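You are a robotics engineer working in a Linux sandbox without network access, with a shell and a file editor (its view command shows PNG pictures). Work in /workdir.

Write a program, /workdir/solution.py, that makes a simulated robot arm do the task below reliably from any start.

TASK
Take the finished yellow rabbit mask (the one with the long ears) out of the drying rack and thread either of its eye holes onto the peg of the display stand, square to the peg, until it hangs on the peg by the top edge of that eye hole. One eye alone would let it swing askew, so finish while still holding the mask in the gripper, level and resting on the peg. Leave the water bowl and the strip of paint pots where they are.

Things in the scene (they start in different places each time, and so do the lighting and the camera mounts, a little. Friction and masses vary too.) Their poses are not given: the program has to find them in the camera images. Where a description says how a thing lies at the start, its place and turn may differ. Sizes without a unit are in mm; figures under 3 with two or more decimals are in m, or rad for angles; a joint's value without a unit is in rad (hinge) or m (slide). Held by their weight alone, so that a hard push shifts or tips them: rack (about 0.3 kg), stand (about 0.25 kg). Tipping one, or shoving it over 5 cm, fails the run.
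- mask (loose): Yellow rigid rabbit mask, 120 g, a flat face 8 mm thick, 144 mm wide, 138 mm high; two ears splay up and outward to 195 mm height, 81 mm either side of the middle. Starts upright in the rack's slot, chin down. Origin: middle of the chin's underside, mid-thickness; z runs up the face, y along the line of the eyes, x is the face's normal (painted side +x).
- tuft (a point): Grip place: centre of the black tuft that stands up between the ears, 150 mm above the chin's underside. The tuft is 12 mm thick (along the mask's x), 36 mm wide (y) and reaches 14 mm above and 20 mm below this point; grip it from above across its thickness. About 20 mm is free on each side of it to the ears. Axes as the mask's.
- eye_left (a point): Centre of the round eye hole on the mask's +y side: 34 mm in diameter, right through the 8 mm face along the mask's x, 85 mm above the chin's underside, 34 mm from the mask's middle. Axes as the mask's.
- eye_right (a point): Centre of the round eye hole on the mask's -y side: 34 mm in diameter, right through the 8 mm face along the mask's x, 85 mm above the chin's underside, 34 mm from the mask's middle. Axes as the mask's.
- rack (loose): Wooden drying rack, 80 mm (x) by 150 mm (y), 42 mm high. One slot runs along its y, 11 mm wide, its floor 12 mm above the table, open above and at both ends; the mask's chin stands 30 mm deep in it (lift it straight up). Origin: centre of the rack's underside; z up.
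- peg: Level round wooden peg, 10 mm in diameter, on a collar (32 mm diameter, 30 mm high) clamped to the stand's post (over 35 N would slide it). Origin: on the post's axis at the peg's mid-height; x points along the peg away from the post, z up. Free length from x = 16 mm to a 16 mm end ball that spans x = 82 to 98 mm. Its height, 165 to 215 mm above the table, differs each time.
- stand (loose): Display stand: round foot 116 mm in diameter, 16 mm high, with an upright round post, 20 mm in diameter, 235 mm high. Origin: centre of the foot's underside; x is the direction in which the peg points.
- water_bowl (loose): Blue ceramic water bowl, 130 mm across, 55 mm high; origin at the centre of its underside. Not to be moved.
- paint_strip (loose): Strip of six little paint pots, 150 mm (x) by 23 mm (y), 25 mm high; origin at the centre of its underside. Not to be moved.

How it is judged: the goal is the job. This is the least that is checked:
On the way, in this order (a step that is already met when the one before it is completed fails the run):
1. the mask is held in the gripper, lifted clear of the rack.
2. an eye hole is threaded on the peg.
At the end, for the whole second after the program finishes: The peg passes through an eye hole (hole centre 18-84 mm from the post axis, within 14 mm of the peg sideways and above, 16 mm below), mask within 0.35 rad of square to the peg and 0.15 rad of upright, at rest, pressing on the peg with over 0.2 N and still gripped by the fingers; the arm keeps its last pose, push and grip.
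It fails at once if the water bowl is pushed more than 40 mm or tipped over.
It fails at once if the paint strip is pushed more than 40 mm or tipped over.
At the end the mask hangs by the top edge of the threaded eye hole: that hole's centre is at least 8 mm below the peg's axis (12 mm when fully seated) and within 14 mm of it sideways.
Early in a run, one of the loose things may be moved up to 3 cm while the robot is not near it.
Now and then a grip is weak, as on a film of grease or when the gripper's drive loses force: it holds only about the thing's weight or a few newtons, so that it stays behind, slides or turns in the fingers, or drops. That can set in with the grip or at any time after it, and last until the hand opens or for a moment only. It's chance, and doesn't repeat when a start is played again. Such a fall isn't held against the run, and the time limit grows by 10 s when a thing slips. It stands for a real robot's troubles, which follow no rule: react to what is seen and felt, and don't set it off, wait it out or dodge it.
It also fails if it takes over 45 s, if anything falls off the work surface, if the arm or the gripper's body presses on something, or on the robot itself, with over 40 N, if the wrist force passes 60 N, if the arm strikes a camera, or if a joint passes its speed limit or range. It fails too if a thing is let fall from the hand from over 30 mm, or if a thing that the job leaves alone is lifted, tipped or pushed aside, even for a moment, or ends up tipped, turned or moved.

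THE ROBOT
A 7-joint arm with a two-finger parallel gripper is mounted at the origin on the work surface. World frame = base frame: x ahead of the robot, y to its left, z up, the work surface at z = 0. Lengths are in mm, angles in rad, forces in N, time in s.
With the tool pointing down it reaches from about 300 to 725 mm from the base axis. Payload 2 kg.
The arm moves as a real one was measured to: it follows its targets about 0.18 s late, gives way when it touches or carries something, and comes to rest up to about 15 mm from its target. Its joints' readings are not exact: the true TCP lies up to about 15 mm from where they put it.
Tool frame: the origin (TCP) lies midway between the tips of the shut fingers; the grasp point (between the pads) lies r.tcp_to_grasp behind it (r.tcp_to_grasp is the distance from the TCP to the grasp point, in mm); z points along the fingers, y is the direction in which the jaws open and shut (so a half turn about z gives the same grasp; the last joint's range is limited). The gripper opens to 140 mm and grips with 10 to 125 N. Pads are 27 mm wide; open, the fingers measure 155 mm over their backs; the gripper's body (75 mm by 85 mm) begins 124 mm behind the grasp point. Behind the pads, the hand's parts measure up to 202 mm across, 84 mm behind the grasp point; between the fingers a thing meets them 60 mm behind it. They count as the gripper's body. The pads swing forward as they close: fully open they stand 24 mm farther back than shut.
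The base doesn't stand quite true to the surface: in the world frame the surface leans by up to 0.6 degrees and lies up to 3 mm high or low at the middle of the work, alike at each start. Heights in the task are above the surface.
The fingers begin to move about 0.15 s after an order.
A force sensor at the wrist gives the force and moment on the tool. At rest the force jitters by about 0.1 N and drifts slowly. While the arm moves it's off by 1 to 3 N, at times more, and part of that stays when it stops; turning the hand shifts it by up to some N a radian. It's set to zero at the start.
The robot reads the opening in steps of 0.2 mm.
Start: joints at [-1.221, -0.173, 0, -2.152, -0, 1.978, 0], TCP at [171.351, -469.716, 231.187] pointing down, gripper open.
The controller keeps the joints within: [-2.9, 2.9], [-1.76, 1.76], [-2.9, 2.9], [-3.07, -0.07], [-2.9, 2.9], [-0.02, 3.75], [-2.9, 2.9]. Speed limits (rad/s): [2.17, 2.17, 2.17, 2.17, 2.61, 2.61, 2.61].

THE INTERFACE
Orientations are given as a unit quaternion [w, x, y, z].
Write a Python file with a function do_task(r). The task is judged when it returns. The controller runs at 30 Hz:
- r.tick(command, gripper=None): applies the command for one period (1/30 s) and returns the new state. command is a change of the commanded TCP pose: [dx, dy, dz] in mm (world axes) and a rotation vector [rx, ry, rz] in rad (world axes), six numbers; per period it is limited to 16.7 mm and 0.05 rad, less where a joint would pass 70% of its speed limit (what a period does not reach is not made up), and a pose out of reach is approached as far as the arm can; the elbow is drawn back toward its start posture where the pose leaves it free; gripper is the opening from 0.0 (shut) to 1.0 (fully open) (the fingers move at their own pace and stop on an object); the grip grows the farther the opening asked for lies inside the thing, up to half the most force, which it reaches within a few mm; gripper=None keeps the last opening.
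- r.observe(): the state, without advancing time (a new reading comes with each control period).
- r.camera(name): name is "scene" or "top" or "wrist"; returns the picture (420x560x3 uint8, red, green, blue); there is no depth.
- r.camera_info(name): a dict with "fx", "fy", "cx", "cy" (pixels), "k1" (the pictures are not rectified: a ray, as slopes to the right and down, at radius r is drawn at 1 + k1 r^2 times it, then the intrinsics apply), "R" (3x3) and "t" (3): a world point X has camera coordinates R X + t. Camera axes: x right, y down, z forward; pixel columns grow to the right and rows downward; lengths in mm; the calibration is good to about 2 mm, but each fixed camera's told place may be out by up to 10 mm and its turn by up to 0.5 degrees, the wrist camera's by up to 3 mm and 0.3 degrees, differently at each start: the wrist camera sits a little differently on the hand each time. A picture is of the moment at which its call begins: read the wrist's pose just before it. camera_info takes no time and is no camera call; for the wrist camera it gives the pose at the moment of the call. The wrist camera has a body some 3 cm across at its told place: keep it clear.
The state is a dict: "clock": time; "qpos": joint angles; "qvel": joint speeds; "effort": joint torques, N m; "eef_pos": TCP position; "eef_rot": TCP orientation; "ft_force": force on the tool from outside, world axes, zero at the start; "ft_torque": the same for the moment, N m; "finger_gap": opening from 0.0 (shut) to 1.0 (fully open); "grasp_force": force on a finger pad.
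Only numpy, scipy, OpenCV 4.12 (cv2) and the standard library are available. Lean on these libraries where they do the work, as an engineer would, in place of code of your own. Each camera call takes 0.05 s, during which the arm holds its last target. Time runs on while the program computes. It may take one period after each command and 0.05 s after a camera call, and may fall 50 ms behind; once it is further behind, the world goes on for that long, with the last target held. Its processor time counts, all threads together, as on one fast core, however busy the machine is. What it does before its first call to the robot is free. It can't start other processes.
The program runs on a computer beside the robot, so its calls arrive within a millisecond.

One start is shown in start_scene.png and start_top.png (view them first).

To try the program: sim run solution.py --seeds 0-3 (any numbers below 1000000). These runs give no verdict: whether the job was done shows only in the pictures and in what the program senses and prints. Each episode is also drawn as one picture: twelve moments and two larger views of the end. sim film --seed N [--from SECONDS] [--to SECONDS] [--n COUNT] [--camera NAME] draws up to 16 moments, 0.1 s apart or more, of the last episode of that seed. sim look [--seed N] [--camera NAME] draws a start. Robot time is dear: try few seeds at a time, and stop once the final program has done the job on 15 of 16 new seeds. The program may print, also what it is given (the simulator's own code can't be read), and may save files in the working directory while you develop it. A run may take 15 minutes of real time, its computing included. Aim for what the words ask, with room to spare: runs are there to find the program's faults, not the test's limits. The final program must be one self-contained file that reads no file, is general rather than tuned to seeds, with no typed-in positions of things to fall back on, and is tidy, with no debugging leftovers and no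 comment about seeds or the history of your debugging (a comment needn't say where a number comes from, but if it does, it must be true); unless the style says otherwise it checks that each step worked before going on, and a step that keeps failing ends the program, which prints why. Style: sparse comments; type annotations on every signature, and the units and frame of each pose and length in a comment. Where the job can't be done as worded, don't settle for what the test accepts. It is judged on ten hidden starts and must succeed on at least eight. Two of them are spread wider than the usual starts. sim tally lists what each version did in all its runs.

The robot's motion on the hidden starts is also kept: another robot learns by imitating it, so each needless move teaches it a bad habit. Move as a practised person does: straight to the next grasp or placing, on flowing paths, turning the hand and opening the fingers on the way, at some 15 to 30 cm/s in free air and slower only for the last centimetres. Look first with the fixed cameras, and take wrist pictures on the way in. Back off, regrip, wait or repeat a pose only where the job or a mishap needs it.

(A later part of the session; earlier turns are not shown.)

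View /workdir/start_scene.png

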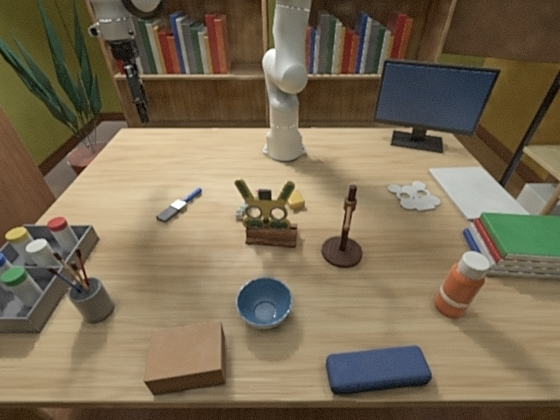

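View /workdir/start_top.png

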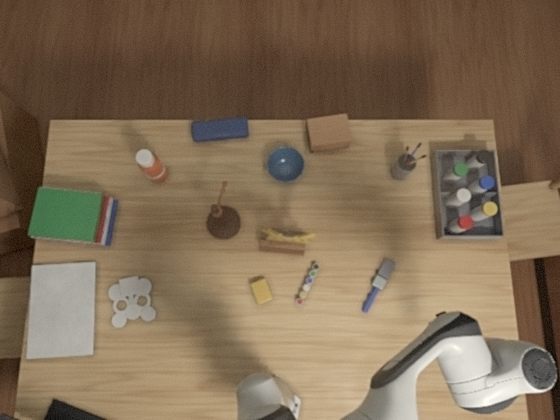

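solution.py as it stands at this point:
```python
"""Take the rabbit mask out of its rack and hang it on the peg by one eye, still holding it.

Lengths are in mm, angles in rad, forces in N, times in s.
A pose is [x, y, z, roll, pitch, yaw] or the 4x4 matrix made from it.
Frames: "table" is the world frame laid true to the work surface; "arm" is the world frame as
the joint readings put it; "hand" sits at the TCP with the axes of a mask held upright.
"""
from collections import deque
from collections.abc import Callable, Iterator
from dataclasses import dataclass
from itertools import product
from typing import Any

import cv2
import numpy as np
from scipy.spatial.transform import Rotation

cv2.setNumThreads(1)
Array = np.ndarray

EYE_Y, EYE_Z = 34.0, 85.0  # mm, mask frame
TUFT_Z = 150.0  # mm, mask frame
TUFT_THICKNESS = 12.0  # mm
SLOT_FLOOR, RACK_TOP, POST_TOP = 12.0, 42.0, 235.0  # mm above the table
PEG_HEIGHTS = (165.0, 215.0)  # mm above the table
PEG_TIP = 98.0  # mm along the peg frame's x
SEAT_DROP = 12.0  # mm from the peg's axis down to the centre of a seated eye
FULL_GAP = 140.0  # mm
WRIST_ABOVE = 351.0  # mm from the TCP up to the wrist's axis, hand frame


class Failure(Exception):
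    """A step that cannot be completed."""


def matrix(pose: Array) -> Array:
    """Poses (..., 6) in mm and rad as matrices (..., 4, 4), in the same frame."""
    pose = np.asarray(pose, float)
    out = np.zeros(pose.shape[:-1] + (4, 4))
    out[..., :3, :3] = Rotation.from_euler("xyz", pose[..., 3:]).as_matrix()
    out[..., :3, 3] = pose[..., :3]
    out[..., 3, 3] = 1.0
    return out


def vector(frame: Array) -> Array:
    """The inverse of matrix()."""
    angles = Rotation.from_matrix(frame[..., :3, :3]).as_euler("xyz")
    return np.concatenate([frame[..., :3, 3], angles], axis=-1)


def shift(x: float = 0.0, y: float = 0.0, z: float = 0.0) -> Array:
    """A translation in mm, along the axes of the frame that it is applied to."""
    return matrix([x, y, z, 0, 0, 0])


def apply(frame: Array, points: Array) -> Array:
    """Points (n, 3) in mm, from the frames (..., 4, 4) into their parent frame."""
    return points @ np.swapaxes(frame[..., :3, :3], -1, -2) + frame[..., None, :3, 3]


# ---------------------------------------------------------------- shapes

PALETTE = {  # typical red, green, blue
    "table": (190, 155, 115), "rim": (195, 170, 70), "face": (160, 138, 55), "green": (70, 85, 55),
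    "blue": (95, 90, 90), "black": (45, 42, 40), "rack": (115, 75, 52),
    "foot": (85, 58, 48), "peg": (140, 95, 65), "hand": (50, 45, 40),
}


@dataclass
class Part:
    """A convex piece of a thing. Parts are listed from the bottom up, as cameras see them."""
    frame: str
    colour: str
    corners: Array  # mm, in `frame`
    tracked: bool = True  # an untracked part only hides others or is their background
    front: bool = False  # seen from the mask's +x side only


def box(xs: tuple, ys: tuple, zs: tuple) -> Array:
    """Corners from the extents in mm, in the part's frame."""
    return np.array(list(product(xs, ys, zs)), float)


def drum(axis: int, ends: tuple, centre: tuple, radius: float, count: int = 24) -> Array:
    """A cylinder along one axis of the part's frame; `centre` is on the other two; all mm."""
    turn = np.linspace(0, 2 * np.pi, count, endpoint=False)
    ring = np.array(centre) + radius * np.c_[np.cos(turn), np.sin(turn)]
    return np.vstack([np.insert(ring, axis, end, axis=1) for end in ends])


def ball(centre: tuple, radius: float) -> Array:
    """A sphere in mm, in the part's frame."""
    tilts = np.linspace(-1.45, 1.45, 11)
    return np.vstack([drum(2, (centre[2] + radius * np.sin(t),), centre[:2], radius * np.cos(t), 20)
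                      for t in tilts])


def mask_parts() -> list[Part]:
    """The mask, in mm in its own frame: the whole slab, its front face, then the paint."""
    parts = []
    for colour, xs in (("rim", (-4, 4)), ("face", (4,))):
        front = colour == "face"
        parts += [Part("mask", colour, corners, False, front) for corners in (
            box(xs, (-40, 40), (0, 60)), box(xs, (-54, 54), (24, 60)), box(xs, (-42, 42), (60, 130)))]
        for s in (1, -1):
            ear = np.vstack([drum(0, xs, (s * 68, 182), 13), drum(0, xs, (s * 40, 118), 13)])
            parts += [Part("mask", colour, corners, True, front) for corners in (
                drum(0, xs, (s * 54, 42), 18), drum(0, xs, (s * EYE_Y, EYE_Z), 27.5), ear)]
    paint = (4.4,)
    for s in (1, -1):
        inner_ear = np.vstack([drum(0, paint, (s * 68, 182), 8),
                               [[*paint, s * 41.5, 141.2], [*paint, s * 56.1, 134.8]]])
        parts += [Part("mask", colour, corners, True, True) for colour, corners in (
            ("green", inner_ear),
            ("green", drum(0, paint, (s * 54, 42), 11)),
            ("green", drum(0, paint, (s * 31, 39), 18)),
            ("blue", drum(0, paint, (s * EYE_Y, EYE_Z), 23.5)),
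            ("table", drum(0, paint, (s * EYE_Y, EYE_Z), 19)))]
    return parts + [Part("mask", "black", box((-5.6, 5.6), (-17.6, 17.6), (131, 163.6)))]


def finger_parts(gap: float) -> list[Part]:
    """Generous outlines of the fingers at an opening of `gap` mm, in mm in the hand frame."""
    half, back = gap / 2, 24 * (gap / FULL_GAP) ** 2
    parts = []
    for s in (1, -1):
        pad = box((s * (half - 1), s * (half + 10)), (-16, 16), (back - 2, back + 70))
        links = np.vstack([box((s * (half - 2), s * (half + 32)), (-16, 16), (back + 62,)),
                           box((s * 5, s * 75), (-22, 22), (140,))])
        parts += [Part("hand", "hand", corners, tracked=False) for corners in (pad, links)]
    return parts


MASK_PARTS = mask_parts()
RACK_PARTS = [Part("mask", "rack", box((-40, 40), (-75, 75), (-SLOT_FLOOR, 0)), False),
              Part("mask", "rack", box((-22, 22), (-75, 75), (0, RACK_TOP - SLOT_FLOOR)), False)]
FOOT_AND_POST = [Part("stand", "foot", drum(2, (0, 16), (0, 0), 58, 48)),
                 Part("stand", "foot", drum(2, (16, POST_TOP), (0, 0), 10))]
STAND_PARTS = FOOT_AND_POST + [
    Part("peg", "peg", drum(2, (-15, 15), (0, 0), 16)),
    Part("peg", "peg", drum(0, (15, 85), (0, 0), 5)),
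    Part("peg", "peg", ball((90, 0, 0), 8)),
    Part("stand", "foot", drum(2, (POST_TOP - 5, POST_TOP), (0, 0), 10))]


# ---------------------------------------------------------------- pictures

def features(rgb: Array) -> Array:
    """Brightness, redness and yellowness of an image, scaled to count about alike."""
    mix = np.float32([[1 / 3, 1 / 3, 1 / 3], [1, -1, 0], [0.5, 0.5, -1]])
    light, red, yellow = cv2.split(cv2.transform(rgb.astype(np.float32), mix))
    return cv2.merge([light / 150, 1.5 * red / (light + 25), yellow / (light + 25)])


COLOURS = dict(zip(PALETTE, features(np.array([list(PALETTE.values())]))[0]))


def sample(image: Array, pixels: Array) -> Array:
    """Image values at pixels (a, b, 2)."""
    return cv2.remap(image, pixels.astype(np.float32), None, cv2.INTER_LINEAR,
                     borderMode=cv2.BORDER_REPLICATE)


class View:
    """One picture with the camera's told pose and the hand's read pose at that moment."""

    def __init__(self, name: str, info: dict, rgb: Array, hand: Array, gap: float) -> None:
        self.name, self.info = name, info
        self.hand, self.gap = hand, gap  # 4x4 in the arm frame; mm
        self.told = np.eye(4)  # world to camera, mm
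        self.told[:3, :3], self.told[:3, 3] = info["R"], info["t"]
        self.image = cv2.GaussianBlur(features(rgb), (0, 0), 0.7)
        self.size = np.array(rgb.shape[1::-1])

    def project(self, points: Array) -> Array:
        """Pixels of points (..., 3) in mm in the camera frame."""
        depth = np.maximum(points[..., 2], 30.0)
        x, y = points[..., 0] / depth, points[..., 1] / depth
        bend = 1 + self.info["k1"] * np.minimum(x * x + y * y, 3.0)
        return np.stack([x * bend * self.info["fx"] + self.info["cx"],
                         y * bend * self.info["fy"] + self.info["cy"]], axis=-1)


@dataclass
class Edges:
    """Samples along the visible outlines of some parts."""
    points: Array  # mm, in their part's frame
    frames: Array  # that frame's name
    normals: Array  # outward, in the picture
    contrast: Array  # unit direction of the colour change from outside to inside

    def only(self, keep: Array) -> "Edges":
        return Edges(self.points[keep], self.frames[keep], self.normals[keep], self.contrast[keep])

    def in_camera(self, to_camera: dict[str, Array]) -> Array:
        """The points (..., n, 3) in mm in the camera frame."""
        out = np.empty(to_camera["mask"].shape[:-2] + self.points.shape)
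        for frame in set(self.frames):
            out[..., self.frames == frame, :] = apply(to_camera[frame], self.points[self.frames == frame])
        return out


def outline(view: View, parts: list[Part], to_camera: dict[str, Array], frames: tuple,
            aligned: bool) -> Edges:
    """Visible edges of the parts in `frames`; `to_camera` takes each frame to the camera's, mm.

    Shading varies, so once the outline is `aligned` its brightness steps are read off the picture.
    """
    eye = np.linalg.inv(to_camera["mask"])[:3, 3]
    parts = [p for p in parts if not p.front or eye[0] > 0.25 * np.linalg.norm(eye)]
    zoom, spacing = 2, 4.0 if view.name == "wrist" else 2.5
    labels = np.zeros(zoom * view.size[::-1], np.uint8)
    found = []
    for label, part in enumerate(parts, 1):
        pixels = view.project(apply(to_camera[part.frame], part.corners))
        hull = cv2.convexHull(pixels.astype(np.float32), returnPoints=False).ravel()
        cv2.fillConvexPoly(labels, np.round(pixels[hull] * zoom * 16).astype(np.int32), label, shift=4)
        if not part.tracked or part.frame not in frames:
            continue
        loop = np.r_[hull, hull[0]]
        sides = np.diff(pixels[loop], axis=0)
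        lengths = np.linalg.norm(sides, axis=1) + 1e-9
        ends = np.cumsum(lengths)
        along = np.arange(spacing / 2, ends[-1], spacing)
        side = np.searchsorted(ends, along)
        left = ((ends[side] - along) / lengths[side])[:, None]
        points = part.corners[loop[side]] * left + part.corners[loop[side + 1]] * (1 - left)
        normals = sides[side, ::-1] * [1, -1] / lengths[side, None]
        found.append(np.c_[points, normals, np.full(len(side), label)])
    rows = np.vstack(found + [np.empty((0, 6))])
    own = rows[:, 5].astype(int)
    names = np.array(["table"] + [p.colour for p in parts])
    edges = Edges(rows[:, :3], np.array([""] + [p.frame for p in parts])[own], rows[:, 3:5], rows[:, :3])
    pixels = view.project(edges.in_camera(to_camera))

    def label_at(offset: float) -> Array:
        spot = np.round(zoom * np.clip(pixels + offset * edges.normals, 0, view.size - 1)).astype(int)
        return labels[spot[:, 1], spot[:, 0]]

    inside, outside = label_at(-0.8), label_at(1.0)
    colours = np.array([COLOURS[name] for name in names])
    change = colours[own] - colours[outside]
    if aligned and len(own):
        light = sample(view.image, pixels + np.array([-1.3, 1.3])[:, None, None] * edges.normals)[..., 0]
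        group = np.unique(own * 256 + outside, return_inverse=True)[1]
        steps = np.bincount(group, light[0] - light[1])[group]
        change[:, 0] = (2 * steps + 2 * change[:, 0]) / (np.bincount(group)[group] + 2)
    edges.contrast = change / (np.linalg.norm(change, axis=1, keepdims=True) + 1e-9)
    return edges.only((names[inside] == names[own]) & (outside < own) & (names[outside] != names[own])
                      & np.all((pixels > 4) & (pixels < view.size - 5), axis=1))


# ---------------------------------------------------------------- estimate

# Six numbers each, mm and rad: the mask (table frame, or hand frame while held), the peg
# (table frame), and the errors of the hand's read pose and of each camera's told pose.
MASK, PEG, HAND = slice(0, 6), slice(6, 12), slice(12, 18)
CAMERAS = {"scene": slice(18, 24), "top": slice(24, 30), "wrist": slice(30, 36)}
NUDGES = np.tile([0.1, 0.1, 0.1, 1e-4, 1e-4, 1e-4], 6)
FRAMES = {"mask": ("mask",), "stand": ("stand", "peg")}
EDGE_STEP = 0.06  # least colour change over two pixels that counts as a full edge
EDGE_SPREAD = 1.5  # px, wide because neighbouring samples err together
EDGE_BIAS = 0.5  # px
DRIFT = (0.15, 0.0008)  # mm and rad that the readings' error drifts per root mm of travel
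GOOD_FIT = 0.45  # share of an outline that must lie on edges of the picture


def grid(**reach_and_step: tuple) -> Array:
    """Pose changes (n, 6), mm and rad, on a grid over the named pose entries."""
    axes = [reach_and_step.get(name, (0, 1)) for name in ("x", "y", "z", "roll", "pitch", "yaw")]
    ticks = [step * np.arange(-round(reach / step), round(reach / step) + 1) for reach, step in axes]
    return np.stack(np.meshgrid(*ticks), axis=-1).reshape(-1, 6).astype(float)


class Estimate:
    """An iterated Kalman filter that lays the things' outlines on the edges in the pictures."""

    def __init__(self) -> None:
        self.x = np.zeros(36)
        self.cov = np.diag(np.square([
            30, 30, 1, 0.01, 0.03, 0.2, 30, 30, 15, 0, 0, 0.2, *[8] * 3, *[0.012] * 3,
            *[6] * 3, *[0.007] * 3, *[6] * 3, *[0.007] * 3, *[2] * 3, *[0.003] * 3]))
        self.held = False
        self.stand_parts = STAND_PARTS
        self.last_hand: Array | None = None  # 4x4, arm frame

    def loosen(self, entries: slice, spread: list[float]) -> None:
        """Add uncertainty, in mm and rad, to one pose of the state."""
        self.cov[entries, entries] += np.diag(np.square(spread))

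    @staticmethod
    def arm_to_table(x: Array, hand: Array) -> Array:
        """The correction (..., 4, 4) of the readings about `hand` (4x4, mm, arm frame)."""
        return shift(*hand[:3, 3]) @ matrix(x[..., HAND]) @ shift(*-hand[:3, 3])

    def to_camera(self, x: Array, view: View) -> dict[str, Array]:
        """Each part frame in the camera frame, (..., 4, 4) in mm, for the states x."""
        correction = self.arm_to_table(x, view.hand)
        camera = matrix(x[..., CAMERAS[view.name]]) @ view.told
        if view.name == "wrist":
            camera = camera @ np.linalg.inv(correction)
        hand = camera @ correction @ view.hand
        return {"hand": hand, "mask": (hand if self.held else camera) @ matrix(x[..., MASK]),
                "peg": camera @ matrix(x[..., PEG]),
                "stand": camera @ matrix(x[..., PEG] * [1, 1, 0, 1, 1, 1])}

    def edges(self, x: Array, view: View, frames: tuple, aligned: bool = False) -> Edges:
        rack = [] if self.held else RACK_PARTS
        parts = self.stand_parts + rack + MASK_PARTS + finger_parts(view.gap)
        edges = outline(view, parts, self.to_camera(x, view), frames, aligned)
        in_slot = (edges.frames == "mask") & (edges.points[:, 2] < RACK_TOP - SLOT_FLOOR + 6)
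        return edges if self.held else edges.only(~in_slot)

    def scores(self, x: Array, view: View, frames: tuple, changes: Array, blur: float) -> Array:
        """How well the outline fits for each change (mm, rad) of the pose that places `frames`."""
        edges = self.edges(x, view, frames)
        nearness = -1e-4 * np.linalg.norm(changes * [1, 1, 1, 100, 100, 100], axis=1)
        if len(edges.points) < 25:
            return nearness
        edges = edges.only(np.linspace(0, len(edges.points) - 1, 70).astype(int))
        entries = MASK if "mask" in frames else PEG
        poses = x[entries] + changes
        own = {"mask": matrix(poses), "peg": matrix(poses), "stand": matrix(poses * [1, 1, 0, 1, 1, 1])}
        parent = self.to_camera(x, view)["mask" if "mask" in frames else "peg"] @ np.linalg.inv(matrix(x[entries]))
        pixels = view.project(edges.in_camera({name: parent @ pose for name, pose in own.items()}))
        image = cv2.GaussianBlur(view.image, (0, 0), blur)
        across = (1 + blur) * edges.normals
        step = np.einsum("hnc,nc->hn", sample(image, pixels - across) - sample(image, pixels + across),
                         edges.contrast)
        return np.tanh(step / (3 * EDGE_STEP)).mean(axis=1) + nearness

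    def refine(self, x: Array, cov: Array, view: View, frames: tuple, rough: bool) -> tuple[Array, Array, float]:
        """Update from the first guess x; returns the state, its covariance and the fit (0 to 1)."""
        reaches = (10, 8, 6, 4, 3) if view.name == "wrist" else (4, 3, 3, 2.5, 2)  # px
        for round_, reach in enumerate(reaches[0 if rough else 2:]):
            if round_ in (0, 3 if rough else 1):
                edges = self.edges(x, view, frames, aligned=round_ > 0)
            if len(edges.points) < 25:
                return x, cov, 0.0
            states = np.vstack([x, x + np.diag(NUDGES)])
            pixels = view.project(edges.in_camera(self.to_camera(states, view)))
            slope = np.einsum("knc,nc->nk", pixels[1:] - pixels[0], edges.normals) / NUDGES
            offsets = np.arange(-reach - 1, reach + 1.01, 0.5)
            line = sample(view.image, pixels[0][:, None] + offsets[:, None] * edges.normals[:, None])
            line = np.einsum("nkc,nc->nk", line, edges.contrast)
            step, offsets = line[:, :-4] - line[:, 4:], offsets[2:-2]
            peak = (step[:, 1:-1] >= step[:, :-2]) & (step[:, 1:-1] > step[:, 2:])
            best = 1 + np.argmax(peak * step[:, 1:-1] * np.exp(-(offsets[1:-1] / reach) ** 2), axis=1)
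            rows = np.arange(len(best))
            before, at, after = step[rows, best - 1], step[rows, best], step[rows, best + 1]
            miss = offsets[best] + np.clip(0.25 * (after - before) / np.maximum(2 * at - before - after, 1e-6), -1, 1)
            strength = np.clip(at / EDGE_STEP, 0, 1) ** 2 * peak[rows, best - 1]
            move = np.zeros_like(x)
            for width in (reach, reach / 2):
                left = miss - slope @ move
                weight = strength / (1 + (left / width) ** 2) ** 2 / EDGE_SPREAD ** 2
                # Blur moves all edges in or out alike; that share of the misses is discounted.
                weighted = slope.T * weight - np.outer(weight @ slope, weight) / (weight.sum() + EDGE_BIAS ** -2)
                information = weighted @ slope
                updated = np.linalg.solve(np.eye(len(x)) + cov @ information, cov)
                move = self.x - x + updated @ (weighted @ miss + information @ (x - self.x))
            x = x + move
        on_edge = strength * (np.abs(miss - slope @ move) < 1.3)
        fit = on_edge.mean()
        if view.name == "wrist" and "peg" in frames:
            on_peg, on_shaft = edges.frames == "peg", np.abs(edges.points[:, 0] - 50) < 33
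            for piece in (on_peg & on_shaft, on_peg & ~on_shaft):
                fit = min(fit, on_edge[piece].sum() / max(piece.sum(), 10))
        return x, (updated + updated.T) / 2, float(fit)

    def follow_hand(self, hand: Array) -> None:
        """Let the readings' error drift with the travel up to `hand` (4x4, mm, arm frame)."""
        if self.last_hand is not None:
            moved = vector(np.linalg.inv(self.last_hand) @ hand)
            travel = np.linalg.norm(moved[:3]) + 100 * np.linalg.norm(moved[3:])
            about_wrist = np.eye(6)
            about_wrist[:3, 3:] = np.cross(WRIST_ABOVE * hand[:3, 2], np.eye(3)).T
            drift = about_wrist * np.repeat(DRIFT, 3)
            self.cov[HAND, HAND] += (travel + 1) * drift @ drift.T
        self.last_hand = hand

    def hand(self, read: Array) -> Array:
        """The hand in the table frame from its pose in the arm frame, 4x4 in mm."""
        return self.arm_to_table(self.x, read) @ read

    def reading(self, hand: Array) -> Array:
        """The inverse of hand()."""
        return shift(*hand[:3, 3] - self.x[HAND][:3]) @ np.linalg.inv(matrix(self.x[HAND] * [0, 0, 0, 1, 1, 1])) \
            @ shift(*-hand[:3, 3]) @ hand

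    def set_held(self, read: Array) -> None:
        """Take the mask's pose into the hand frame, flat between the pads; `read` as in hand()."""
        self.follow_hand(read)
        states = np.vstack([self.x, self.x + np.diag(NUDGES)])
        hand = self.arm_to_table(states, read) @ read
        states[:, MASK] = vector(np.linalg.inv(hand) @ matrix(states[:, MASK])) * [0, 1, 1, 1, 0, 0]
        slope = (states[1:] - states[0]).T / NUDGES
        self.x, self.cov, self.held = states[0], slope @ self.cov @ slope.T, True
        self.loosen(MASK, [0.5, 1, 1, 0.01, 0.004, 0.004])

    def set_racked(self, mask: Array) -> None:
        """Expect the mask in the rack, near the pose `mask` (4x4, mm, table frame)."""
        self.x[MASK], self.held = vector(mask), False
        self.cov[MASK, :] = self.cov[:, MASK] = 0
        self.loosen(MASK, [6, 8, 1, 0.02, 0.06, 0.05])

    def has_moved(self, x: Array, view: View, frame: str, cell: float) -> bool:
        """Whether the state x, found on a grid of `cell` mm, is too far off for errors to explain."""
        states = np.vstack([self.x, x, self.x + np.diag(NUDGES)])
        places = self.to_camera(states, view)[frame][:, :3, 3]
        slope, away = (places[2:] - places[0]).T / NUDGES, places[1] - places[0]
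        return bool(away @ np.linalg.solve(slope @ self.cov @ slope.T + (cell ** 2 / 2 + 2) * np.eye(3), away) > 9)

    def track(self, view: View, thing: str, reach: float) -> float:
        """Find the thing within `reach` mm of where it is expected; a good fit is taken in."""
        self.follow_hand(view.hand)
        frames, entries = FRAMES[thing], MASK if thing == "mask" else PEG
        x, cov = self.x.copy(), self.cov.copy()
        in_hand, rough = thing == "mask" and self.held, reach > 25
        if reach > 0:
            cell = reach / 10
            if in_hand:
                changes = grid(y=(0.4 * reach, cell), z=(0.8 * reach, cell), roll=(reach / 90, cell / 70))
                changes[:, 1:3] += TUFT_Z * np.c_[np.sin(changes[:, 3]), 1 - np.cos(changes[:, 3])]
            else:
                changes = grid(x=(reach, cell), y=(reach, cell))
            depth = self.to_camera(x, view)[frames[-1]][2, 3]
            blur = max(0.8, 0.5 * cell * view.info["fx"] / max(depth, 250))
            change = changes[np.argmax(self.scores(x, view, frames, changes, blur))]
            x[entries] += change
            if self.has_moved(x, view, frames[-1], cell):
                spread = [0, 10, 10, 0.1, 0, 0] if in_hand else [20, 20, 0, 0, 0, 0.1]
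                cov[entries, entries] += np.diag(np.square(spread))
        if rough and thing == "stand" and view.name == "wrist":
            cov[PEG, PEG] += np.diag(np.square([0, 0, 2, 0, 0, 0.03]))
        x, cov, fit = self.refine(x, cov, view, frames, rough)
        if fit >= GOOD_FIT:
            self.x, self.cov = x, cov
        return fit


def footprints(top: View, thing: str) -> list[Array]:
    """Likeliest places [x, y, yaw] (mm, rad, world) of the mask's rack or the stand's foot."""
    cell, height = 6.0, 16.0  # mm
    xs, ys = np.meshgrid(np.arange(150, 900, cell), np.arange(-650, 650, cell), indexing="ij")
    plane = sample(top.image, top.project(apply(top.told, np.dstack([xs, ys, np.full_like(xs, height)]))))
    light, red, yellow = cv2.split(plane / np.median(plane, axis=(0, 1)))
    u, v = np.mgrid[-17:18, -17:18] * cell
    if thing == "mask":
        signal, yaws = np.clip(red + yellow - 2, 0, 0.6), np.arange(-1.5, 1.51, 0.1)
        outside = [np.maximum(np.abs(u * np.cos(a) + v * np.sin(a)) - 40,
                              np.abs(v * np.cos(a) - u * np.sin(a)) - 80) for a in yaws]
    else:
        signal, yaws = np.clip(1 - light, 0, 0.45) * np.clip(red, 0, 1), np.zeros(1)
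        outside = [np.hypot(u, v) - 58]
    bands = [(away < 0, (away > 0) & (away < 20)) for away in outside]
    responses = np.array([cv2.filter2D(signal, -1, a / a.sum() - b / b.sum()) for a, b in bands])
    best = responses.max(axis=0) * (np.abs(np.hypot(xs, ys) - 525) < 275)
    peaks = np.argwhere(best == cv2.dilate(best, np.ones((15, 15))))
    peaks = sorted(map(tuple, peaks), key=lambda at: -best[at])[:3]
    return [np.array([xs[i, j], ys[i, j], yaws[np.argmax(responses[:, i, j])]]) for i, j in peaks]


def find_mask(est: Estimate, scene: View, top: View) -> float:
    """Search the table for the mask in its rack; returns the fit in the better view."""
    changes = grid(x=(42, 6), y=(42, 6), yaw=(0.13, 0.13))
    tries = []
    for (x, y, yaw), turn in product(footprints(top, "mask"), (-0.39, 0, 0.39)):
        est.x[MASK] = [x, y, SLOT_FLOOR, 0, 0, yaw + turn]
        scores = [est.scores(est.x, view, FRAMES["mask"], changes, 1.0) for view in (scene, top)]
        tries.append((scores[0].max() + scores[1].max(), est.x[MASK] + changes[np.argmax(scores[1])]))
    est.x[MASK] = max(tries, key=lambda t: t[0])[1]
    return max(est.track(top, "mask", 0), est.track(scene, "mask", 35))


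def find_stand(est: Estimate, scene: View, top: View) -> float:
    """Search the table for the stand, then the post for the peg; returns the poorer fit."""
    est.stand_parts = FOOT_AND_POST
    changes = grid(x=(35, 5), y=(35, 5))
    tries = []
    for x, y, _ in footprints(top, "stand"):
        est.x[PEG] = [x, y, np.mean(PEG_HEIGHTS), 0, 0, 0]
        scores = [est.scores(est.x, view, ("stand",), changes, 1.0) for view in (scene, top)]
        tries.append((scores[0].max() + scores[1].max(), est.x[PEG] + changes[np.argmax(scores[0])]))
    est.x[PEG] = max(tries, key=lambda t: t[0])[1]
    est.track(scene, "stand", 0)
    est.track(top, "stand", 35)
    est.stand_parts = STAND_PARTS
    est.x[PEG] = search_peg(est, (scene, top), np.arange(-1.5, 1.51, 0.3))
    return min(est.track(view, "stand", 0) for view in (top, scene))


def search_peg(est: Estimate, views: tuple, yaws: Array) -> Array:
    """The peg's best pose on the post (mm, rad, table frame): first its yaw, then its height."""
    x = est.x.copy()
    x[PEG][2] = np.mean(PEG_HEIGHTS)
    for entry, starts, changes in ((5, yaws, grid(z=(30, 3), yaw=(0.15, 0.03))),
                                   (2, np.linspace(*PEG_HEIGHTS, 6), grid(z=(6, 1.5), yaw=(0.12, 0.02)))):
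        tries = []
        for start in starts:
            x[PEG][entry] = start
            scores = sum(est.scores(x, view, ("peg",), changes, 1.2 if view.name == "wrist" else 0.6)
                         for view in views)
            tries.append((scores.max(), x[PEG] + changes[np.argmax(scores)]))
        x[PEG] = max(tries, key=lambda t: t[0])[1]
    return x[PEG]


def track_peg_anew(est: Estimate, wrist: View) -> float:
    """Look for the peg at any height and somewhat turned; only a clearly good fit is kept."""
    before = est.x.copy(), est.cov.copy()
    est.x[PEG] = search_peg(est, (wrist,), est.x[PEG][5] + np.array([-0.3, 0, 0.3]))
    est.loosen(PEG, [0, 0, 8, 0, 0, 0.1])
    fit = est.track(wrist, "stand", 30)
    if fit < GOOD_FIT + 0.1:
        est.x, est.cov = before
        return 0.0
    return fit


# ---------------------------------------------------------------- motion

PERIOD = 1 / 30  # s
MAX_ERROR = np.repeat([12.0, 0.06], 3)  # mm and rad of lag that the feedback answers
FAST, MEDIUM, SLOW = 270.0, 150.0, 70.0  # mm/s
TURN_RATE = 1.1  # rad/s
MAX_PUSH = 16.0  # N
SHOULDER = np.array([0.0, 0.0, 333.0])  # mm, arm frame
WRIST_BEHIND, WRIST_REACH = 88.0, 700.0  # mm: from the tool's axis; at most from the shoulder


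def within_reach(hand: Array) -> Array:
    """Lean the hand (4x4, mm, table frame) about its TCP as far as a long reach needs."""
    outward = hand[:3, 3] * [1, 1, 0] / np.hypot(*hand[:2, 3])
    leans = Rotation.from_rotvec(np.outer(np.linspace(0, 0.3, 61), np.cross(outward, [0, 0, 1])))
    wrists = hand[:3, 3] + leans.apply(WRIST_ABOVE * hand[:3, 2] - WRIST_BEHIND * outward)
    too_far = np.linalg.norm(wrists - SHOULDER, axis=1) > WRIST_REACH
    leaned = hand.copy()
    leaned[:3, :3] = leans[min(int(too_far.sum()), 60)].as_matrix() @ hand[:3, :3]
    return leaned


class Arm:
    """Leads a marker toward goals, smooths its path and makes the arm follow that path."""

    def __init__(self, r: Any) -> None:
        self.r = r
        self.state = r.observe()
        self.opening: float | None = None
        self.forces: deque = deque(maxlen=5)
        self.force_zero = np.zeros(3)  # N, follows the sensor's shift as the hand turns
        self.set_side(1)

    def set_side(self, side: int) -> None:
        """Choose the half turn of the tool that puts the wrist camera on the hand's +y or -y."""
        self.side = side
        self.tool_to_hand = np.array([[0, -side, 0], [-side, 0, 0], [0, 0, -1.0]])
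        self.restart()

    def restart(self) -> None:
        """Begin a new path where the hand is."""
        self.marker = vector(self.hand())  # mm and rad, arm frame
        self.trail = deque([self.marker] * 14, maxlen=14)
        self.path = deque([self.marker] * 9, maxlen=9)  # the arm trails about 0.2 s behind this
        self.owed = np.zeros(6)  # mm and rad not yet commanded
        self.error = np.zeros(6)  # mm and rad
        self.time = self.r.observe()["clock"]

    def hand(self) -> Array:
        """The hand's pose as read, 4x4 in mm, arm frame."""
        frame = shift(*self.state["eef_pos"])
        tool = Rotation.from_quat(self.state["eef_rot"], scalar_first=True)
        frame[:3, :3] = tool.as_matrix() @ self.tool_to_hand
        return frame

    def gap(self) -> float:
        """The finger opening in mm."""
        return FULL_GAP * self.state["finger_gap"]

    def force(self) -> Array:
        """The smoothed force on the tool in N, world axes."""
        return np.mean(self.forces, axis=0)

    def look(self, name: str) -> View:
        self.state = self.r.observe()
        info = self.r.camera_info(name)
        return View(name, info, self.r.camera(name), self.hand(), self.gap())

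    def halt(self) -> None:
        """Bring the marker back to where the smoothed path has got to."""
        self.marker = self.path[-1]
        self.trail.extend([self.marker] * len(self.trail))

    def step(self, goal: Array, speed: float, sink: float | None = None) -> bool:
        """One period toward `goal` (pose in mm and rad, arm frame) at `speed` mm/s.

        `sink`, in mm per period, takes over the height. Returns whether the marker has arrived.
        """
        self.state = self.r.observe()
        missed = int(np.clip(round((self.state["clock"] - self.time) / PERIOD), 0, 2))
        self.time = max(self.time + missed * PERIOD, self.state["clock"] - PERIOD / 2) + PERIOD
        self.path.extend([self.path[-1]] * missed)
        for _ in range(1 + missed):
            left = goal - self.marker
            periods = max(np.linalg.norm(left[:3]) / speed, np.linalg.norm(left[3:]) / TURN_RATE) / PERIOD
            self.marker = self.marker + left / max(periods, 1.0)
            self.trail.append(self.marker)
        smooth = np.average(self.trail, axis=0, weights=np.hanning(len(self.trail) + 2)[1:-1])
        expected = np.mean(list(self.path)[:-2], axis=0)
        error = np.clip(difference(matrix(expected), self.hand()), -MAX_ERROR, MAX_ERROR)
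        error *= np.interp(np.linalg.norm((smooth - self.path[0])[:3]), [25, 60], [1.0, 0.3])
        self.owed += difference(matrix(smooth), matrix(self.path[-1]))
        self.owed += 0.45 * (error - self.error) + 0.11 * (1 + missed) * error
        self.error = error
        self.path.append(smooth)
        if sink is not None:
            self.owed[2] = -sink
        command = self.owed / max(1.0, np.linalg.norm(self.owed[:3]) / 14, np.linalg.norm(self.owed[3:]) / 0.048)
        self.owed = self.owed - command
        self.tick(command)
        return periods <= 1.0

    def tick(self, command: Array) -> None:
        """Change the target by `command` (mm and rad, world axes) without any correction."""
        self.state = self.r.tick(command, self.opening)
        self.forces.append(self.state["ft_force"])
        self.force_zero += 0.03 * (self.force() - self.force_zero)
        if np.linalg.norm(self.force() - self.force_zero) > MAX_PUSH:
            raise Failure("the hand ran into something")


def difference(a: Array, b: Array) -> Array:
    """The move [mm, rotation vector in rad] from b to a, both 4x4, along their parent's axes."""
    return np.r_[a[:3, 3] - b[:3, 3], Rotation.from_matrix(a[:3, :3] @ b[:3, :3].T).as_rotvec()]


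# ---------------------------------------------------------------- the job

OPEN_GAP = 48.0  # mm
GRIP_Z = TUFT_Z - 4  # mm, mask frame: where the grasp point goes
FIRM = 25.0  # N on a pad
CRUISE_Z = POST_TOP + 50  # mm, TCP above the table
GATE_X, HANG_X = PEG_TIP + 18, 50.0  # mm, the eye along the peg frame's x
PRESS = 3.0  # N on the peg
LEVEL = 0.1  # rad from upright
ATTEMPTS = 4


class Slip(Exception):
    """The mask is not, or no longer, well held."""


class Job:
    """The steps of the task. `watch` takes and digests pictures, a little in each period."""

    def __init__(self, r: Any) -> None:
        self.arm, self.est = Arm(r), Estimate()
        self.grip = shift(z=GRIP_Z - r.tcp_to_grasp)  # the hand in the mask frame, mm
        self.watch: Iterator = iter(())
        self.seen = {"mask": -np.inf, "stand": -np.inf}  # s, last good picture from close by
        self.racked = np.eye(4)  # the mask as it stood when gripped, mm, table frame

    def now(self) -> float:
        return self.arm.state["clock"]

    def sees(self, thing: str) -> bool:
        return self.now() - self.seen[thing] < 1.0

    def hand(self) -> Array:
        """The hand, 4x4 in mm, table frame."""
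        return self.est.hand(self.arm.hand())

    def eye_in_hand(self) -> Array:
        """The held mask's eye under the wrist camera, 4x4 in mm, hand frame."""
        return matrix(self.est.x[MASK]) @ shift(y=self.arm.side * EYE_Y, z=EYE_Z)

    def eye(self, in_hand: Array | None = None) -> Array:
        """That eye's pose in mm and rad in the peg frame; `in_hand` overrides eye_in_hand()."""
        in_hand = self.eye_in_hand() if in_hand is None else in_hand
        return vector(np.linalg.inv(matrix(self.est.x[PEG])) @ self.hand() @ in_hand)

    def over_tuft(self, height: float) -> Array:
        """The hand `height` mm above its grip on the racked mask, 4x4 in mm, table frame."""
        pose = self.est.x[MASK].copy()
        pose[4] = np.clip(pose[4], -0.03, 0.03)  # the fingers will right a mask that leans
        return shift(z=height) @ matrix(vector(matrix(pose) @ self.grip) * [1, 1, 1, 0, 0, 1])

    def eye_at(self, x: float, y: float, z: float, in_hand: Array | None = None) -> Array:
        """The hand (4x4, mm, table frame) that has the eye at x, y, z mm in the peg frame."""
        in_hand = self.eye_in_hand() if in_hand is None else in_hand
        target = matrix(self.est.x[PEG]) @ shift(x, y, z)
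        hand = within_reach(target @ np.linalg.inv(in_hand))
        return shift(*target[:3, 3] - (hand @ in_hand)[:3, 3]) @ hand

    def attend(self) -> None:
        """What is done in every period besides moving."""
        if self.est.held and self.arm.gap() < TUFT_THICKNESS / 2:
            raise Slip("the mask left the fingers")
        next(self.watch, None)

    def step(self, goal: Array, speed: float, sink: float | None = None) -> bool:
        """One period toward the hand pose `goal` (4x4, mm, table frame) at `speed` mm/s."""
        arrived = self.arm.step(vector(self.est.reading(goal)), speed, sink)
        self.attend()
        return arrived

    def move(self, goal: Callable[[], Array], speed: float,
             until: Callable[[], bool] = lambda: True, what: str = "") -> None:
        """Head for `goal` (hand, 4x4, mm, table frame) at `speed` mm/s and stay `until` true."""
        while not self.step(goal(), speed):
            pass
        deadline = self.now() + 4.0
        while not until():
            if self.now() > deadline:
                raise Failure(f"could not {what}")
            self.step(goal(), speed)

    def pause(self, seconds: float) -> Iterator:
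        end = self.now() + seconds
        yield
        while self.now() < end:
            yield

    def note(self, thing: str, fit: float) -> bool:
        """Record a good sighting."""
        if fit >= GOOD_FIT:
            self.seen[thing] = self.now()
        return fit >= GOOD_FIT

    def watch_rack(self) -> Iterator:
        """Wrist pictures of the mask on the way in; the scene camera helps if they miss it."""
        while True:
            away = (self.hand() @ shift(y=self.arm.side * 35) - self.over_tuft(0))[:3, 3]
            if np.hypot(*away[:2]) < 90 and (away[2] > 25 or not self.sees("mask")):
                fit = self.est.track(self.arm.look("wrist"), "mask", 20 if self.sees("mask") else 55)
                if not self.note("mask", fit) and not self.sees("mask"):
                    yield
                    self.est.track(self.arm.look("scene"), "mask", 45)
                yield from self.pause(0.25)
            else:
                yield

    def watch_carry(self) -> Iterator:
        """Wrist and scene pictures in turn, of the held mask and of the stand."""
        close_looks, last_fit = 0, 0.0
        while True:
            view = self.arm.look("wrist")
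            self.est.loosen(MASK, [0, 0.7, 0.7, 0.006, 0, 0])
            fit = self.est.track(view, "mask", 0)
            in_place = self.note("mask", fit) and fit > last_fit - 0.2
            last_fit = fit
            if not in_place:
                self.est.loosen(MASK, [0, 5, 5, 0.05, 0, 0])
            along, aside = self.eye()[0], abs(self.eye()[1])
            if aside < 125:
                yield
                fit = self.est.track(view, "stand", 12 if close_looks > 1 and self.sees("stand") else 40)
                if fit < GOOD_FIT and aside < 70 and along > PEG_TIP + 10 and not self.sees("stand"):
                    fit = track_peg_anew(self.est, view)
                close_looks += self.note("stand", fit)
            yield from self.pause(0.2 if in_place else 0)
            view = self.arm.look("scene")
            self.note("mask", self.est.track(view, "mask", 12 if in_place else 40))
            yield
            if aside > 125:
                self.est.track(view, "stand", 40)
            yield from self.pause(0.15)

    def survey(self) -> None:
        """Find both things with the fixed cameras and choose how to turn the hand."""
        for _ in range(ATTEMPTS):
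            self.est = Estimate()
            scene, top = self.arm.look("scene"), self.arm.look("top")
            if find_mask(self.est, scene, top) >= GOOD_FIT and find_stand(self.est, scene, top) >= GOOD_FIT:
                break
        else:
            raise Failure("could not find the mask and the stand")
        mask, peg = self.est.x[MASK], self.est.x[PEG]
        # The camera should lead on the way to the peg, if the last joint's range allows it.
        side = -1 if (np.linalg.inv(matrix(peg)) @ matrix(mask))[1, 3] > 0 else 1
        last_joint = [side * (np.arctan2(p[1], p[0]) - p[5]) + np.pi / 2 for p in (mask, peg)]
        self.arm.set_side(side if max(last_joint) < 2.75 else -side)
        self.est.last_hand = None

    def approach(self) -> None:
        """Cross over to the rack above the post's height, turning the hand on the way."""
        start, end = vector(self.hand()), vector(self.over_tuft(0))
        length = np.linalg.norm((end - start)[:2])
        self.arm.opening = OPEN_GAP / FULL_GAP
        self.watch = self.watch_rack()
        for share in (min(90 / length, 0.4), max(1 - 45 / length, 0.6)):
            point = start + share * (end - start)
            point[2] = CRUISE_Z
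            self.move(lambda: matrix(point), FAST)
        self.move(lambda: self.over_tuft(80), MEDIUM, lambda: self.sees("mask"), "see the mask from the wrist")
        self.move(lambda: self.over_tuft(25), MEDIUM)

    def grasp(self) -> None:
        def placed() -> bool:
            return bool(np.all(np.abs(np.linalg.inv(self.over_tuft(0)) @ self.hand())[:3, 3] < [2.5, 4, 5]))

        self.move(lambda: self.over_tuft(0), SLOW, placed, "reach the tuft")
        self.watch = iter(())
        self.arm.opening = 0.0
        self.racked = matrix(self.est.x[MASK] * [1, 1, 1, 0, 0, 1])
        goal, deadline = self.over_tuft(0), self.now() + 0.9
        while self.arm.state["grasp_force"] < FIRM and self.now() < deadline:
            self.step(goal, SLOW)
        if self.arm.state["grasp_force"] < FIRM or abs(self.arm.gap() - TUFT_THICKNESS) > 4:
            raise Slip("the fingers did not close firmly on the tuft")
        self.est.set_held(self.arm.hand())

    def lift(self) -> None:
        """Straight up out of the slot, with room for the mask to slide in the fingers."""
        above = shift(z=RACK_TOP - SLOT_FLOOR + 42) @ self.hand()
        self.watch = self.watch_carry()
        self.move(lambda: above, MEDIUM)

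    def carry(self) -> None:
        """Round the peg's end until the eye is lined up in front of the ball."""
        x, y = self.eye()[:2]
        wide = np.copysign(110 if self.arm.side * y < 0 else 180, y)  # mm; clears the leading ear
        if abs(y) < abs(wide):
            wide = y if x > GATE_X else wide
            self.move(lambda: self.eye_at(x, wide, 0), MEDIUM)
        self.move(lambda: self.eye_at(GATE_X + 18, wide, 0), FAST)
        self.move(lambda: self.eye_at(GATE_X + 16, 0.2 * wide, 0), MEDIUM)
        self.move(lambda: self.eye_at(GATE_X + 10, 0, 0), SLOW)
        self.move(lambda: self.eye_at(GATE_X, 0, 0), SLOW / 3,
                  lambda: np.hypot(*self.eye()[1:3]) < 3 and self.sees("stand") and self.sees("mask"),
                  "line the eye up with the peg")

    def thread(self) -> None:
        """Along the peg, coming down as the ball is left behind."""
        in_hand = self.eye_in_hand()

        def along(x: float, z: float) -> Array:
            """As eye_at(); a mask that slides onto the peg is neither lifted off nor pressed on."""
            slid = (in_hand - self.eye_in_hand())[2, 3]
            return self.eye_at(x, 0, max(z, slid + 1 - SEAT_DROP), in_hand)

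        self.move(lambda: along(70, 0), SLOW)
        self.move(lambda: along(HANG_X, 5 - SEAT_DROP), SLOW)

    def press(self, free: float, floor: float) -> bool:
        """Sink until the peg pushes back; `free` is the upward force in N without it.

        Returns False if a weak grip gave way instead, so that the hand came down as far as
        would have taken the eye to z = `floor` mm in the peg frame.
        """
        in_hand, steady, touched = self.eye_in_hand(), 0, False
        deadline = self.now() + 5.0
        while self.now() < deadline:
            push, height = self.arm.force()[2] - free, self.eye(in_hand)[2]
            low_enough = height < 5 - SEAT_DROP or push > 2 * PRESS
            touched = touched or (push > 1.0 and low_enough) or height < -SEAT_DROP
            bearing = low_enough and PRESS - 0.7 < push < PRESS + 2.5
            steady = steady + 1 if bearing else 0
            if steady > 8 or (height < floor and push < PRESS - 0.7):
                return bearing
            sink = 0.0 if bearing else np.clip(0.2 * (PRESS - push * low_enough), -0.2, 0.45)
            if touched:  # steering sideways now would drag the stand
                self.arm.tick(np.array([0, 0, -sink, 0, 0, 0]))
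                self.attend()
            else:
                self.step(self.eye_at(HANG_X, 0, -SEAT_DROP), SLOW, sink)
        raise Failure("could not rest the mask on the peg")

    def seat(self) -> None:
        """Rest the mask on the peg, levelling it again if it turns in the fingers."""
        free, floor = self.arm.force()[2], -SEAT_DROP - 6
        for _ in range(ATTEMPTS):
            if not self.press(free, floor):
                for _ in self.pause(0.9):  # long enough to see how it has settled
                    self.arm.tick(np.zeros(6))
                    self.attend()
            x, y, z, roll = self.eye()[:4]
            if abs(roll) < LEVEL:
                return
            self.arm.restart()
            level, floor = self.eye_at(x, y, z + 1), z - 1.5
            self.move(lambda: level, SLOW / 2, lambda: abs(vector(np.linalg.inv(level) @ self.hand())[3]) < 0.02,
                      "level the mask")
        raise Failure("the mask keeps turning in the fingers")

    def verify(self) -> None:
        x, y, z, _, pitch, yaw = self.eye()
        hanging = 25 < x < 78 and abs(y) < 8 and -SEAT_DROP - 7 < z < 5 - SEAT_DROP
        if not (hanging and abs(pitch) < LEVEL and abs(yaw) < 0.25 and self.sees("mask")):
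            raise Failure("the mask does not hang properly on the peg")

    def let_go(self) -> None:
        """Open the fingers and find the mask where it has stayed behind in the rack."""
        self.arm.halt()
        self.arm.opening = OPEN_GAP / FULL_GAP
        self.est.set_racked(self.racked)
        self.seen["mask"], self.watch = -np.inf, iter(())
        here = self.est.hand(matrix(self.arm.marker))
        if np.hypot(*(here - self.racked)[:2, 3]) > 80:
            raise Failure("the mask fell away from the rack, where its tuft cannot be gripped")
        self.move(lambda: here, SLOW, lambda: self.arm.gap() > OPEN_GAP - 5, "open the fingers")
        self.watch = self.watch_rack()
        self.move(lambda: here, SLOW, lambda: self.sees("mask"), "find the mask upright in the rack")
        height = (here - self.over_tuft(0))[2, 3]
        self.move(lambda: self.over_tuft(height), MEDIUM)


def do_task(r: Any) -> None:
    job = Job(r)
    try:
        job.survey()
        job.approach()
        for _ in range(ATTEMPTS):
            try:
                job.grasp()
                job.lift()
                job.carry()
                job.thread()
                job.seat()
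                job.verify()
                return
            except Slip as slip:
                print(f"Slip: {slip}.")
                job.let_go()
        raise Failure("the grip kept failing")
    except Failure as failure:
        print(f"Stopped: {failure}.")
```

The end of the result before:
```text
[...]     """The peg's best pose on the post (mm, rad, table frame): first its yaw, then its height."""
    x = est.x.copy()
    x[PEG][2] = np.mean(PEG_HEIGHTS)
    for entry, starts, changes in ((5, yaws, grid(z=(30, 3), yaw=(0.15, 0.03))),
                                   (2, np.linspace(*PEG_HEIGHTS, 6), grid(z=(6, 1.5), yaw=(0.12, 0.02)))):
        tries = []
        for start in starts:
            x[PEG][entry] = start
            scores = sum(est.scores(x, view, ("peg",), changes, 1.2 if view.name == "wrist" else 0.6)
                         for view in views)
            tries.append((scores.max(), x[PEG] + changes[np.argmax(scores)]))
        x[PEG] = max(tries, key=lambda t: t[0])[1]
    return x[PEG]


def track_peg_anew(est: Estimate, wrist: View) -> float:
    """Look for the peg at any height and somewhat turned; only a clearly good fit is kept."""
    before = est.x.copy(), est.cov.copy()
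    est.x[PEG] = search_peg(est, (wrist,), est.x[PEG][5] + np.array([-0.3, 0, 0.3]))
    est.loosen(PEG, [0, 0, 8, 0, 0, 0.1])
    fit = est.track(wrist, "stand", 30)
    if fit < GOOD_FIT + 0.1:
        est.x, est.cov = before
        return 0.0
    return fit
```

```bash
cd /workdir; python3 - <<'E'
s=open('solution.py').read()
def cut(a,b,new):
    global s
    i=s.index(a);j=s.index(b,i) if b else len(s);s=s[:i]+new+s[j:]
def rep(a,b):
    global s
    assert a in s,a
    s=s.replace(a,b)
rep('''# ---------------------------------------------------------------- estimate
''','''def find_edges(view: View, edges: Edges, pixels: Array, reach: float) -> tuple[Array, Array]:
    """Per sample at `pixels`: px along its normal to the edge within `reach` px, and its weight."""
    offsets = np.arange(-reach - 1, reach + 1.01, 0.5)
    line = sample(view.image, pixels[:, None] + offsets[:, None] * edges.normals[:, None])
    line = np.einsum("nkc,nc->nk", line, edges.contrast)
    step, offsets = line[:, :-4] - line[:, 4:], offsets[3:-3]
    before, at, after = step[:, :-2], step[:, 1:-1], step[:, 2:]
    peak = np.where((at >= before) & (at > after), at, 0)
    between = np.clip(0.25 * (after - before) / np.maximum(2 * at - before - after, 1e-6), -1, 1)
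    best = np.arange(len(peak)), np.argmax(peak * np.exp(-(offsets / reach) ** 2), axis=1)
    return (offsets + between)[best], np.clip(peak[best] / EDGE_STEP, 0, 1) ** 2


# ---------------------------------------------------------------- estimate
''')
L='EDGE_STEP = 0.06  # least colour change over two pixels that counts as a full edge\n'
rep(L,'');rep('''values())]))[0]))
''','''values())]))[0]))
'''+L)
cut("            offsets = np.arange(-reach - 1, reach + 1.01, 0.5)\n            line","            move = np.zeros_like","            miss, strength = find_edges(view, edges, pixels[0], reach)\n")
rep("    def refine(self, x: Array, cov: Array, view: View, frames: tuple, rough: bool) -> tuple[Array, Array, float]:","    def refine(self, x: Array, cov: Array, view: View, frames: tuple,\n               rough: bool) -> tuple[Array, Array, float]:")
rep("                weighted = slope.T * weight - np.outer(weight @ slope, weight) / (weight.sum() + EDGE_BIAS ** -2)\n","                common = weight @ slope / (weight.sum() + EDGE_BIAS ** -2)\n                weighted = (slope - common).T * weight\n")
rep('''        return shift(*hand[:3, 3] - self.x[HAND][:3]) @ np.linalg.inv(matrix(self.x[HAND] * [0, 0, 0, 1, 1, 1])) \\
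            @ shift(*-hand[:3, 3]) @ hand
''','''        return np.linalg.inv(self.arm_to_table(self.x, shift(*-self.x[HAND][:3]) @ hand)) @ hand
''')
rep('''        return bool(away @ np.linalg.solve(slope @ self.cov @ slope.T + (cell ** 2 / 2 + 2) * np.eye(3), away) > 9)''','''        spread = slope @ self.cov @ slope.T + (cell ** 2 / 2 + 2) * np.eye(3)
        return bool(away @ np.linalg.solve(spread, away) > 9)''')
rep('''        parent = self.to_camera(x, view)["mask" if "mask" in frames else "peg"] @ np.linalg.inv(matrix(x[entries]))
''','''        parent = self.to_camera(x, view)[anchor] @ np.linalg.inv(matrix(x[entries]))
''')
rep('''        entries = MASK if "mask" in frames else PEG
        poses''','''        entries, anchor = (MASK, "mask") if "mask" in frames else (PEG, "peg")
        poses''')
rep("len(edges.points) < 25","len(edges.points) < FEWEST_EDGES")
rep("GOOD_FIT = 0.45","FEWEST_EDGES = 25\nGOOD_FIT = 0.45")
rep('''        self.cov = np.diag(np.square([
            30, 30, 1, 0.01, 0.03, 0.2, 30, 30, 15, 0, 0, 0.2, *[8] * 3, *[0.012] * 3,
            *[6] * 3, *[0.007] * 3, *[6] * 3, *[0.007] * 3, *[2] * 3, *[0.003] * 3]))
''','''        self.cov = np.zeros((36, 36))
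        self.loosen(MASK, [30, 30, 1, 0.01, 0.03, 0.2])
        self.loosen(PEG, [30, 30, 15, 0, 0, 0.2])
        self.loosen(HAND, [8] * 3 + [0.012] * 3)
        for name, entries in CAMERAS.items():
            self.loosen(entries, [2] * 3 + [0.003] * 3 if name == "wrist" else [6] * 3 + [0.007] * 3)
''')
rep('est.track(scene, "mask", 35))','est.track(scene, "mask", 45))')
rep('changes = grid(x=(35, 5), y=(35, 5))','changes = grid(x=(45, 5), y=(45, 5))')
rep('est.track(top, "stand", 35)','est.track(top, "stand", 45)')
rep('returns the poorer fit','returns the mean fit')
rep('return min(est.track(view, "stand", 0) for view in (top, scene))','return sum(est.track(view, "stand", 0) for view in (top, scene)) / 2')
rep('''    edges = Edges(rows[:, :3], np.array([""] + [p.frame for p in parts])[own], rows[:, 3:5], rows[:, :3])
''','''    owners = np.array([""] + [p.frame for p in parts])[own]
    edges = Edges(rows[:, :3], owners, rows[:, 3:5], np.zeros((len(rows), 3)))
''')
open('solution.py','w').write(s)
E
awk 'length>112{print FILENAME": "FNR": "length}' solution.py
cat > fault.py <<'E'

_tick=Arm.tick;_F={}
def _ftick(self,command):
    m=dict(_L['marks'][::-1]);t=self.state['clock'];keep=self.opening
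    if MODE=='behind' and 'lift' in m and t<m['lift']+0.8: self.opening=14/140
    if MODE.startswith('slide') and 'carry' in m and t>m['carry']+1.0:
        _F['n']=_F.get('n',0)+1
        if _F['n']<=int(MODE[5]): self.opening=13/140
    if MODE=='weak' and 'carry' in m and t>m['carry']+0.3:
        _F.setdefault('o',8.);g=self.state['grasp_force']
        _F['o']+=np.clip(0.0025*(g-WEAK),-.01,.1);self.opening=_F['o']/140
    _tick(self,command);self.opening=keep
Arm.tick=_ftick
E
cat > gof.sh <<'E'
(cat solution.py hook.py; echo "MODE='$2';WEAK=${3:-2}"; cat fault.py) > trial.py; sim run trial.py --seeds $1 | grep -v "printed:" | sed 's/peaks.*limit): //'
E
sh gof.sh 103 behind; sh gof.sh 109 slide2; sh gof.sh 110 weak 2
```

```text
solution.py: 631: 113
solution.py: 895: 113
seed 103: ran (5.93 s, 0.23 s of it while the program computed)
  {'wrist_N': 3.07, 'joint_speed': 0.27}
    /workdir/trial.py:982: RuntimeWarning: Mean of empty slice.
      print('eye',j.eye() if j.est.held else 0,'slide',np.ptp(tf,axis=0),'minG %.0f'%min(t[0]['grasp_force'] for t in H),'ballmiss',abs(E[m,1:]).max(0) if m.any() else None,'dF %.1f'%(Fz[-5:].mean()-Fz[n-12:n].mean()),'peg',j.est.x[[6,7,8,11]])
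    numpy/_core/_methods.py:144: RuntimeWarning: invalid value encountered in scalar divide
      ret = ret.dtype.type(ret / rcount)
    Slip: the mask left the fingers.
    Stopped: the mask fell away from the rack, where its tuft cannot be gripped.
    log 23 side 1 [('survey', 0.0), ('approach', 0.05), ('grasp', 2.55), ('lift', 3.58), ('carry', 4.08), ("Slip('the mask left the fingers')", 4.63), ('let_go', 4.63), ("Failure('the mask fell away from the rack, where its tuft cannot be gripped')", 4.63)]
    eye 0 slide [0.55 0.32 0.6 ] minG 0 ballmiss None dF nan peg [549.98 165.5  209.86   0.17]
    low 4.3:sm24 4.5:wm19
seed 103 drawn, picture: /workdir/pics/film_51_103.png
1 run
seed 109: ran (11.49 s, 0.36 s of it while the program computed)
  {'wrist_N': 3.0, 'joint_speed': 0.37}
    log 24 side 1 [('survey', 0.0), ('approach', 0.05), ('grasp', 2.73), ('lift', 3.71), ('carry', 4.21), ('thread', 7.26), ('seat', 8.26), ('verify', 10.19)]
    eye [ 49.68   1.97 -10.48   0.07  -0.01  -0.02] slide [ 1.17 17.1   4.47] minG 0 ballmiss [0.72 1.45] dF 2.5 peg [470.94 333.34 177.13   0.  ]
    low 5.6:wm45
seed 109 drawn, picture: /workdir/pics/film_52_109.png
1 run
seed 110: ran (13.37 s, 0.57 s of it while the program computed)
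  {'wrist_N': 3.67, 'joint_speed': 0.53}
    log 25 side 1 [('survey', 0.0), ('approach', 0.05), ('grasp', 3.38), ('lift', 4.41), ('carry', 4.91), ('thread', 7.84), ('seat', 8.78), ('verify', 12.07)]
    eye [ 51.74   1.97 -13.3    0.06  -0.01  -0.  ] slide [1.19 1.48 3.39] minG 2 ballmiss [0.85 1.08] dF 2.2 peg [608.78 300.2  198.86   0.16]
    low 
seed 110 drawn, picture: /workdir/pics/film_53_110.png
1 run
```

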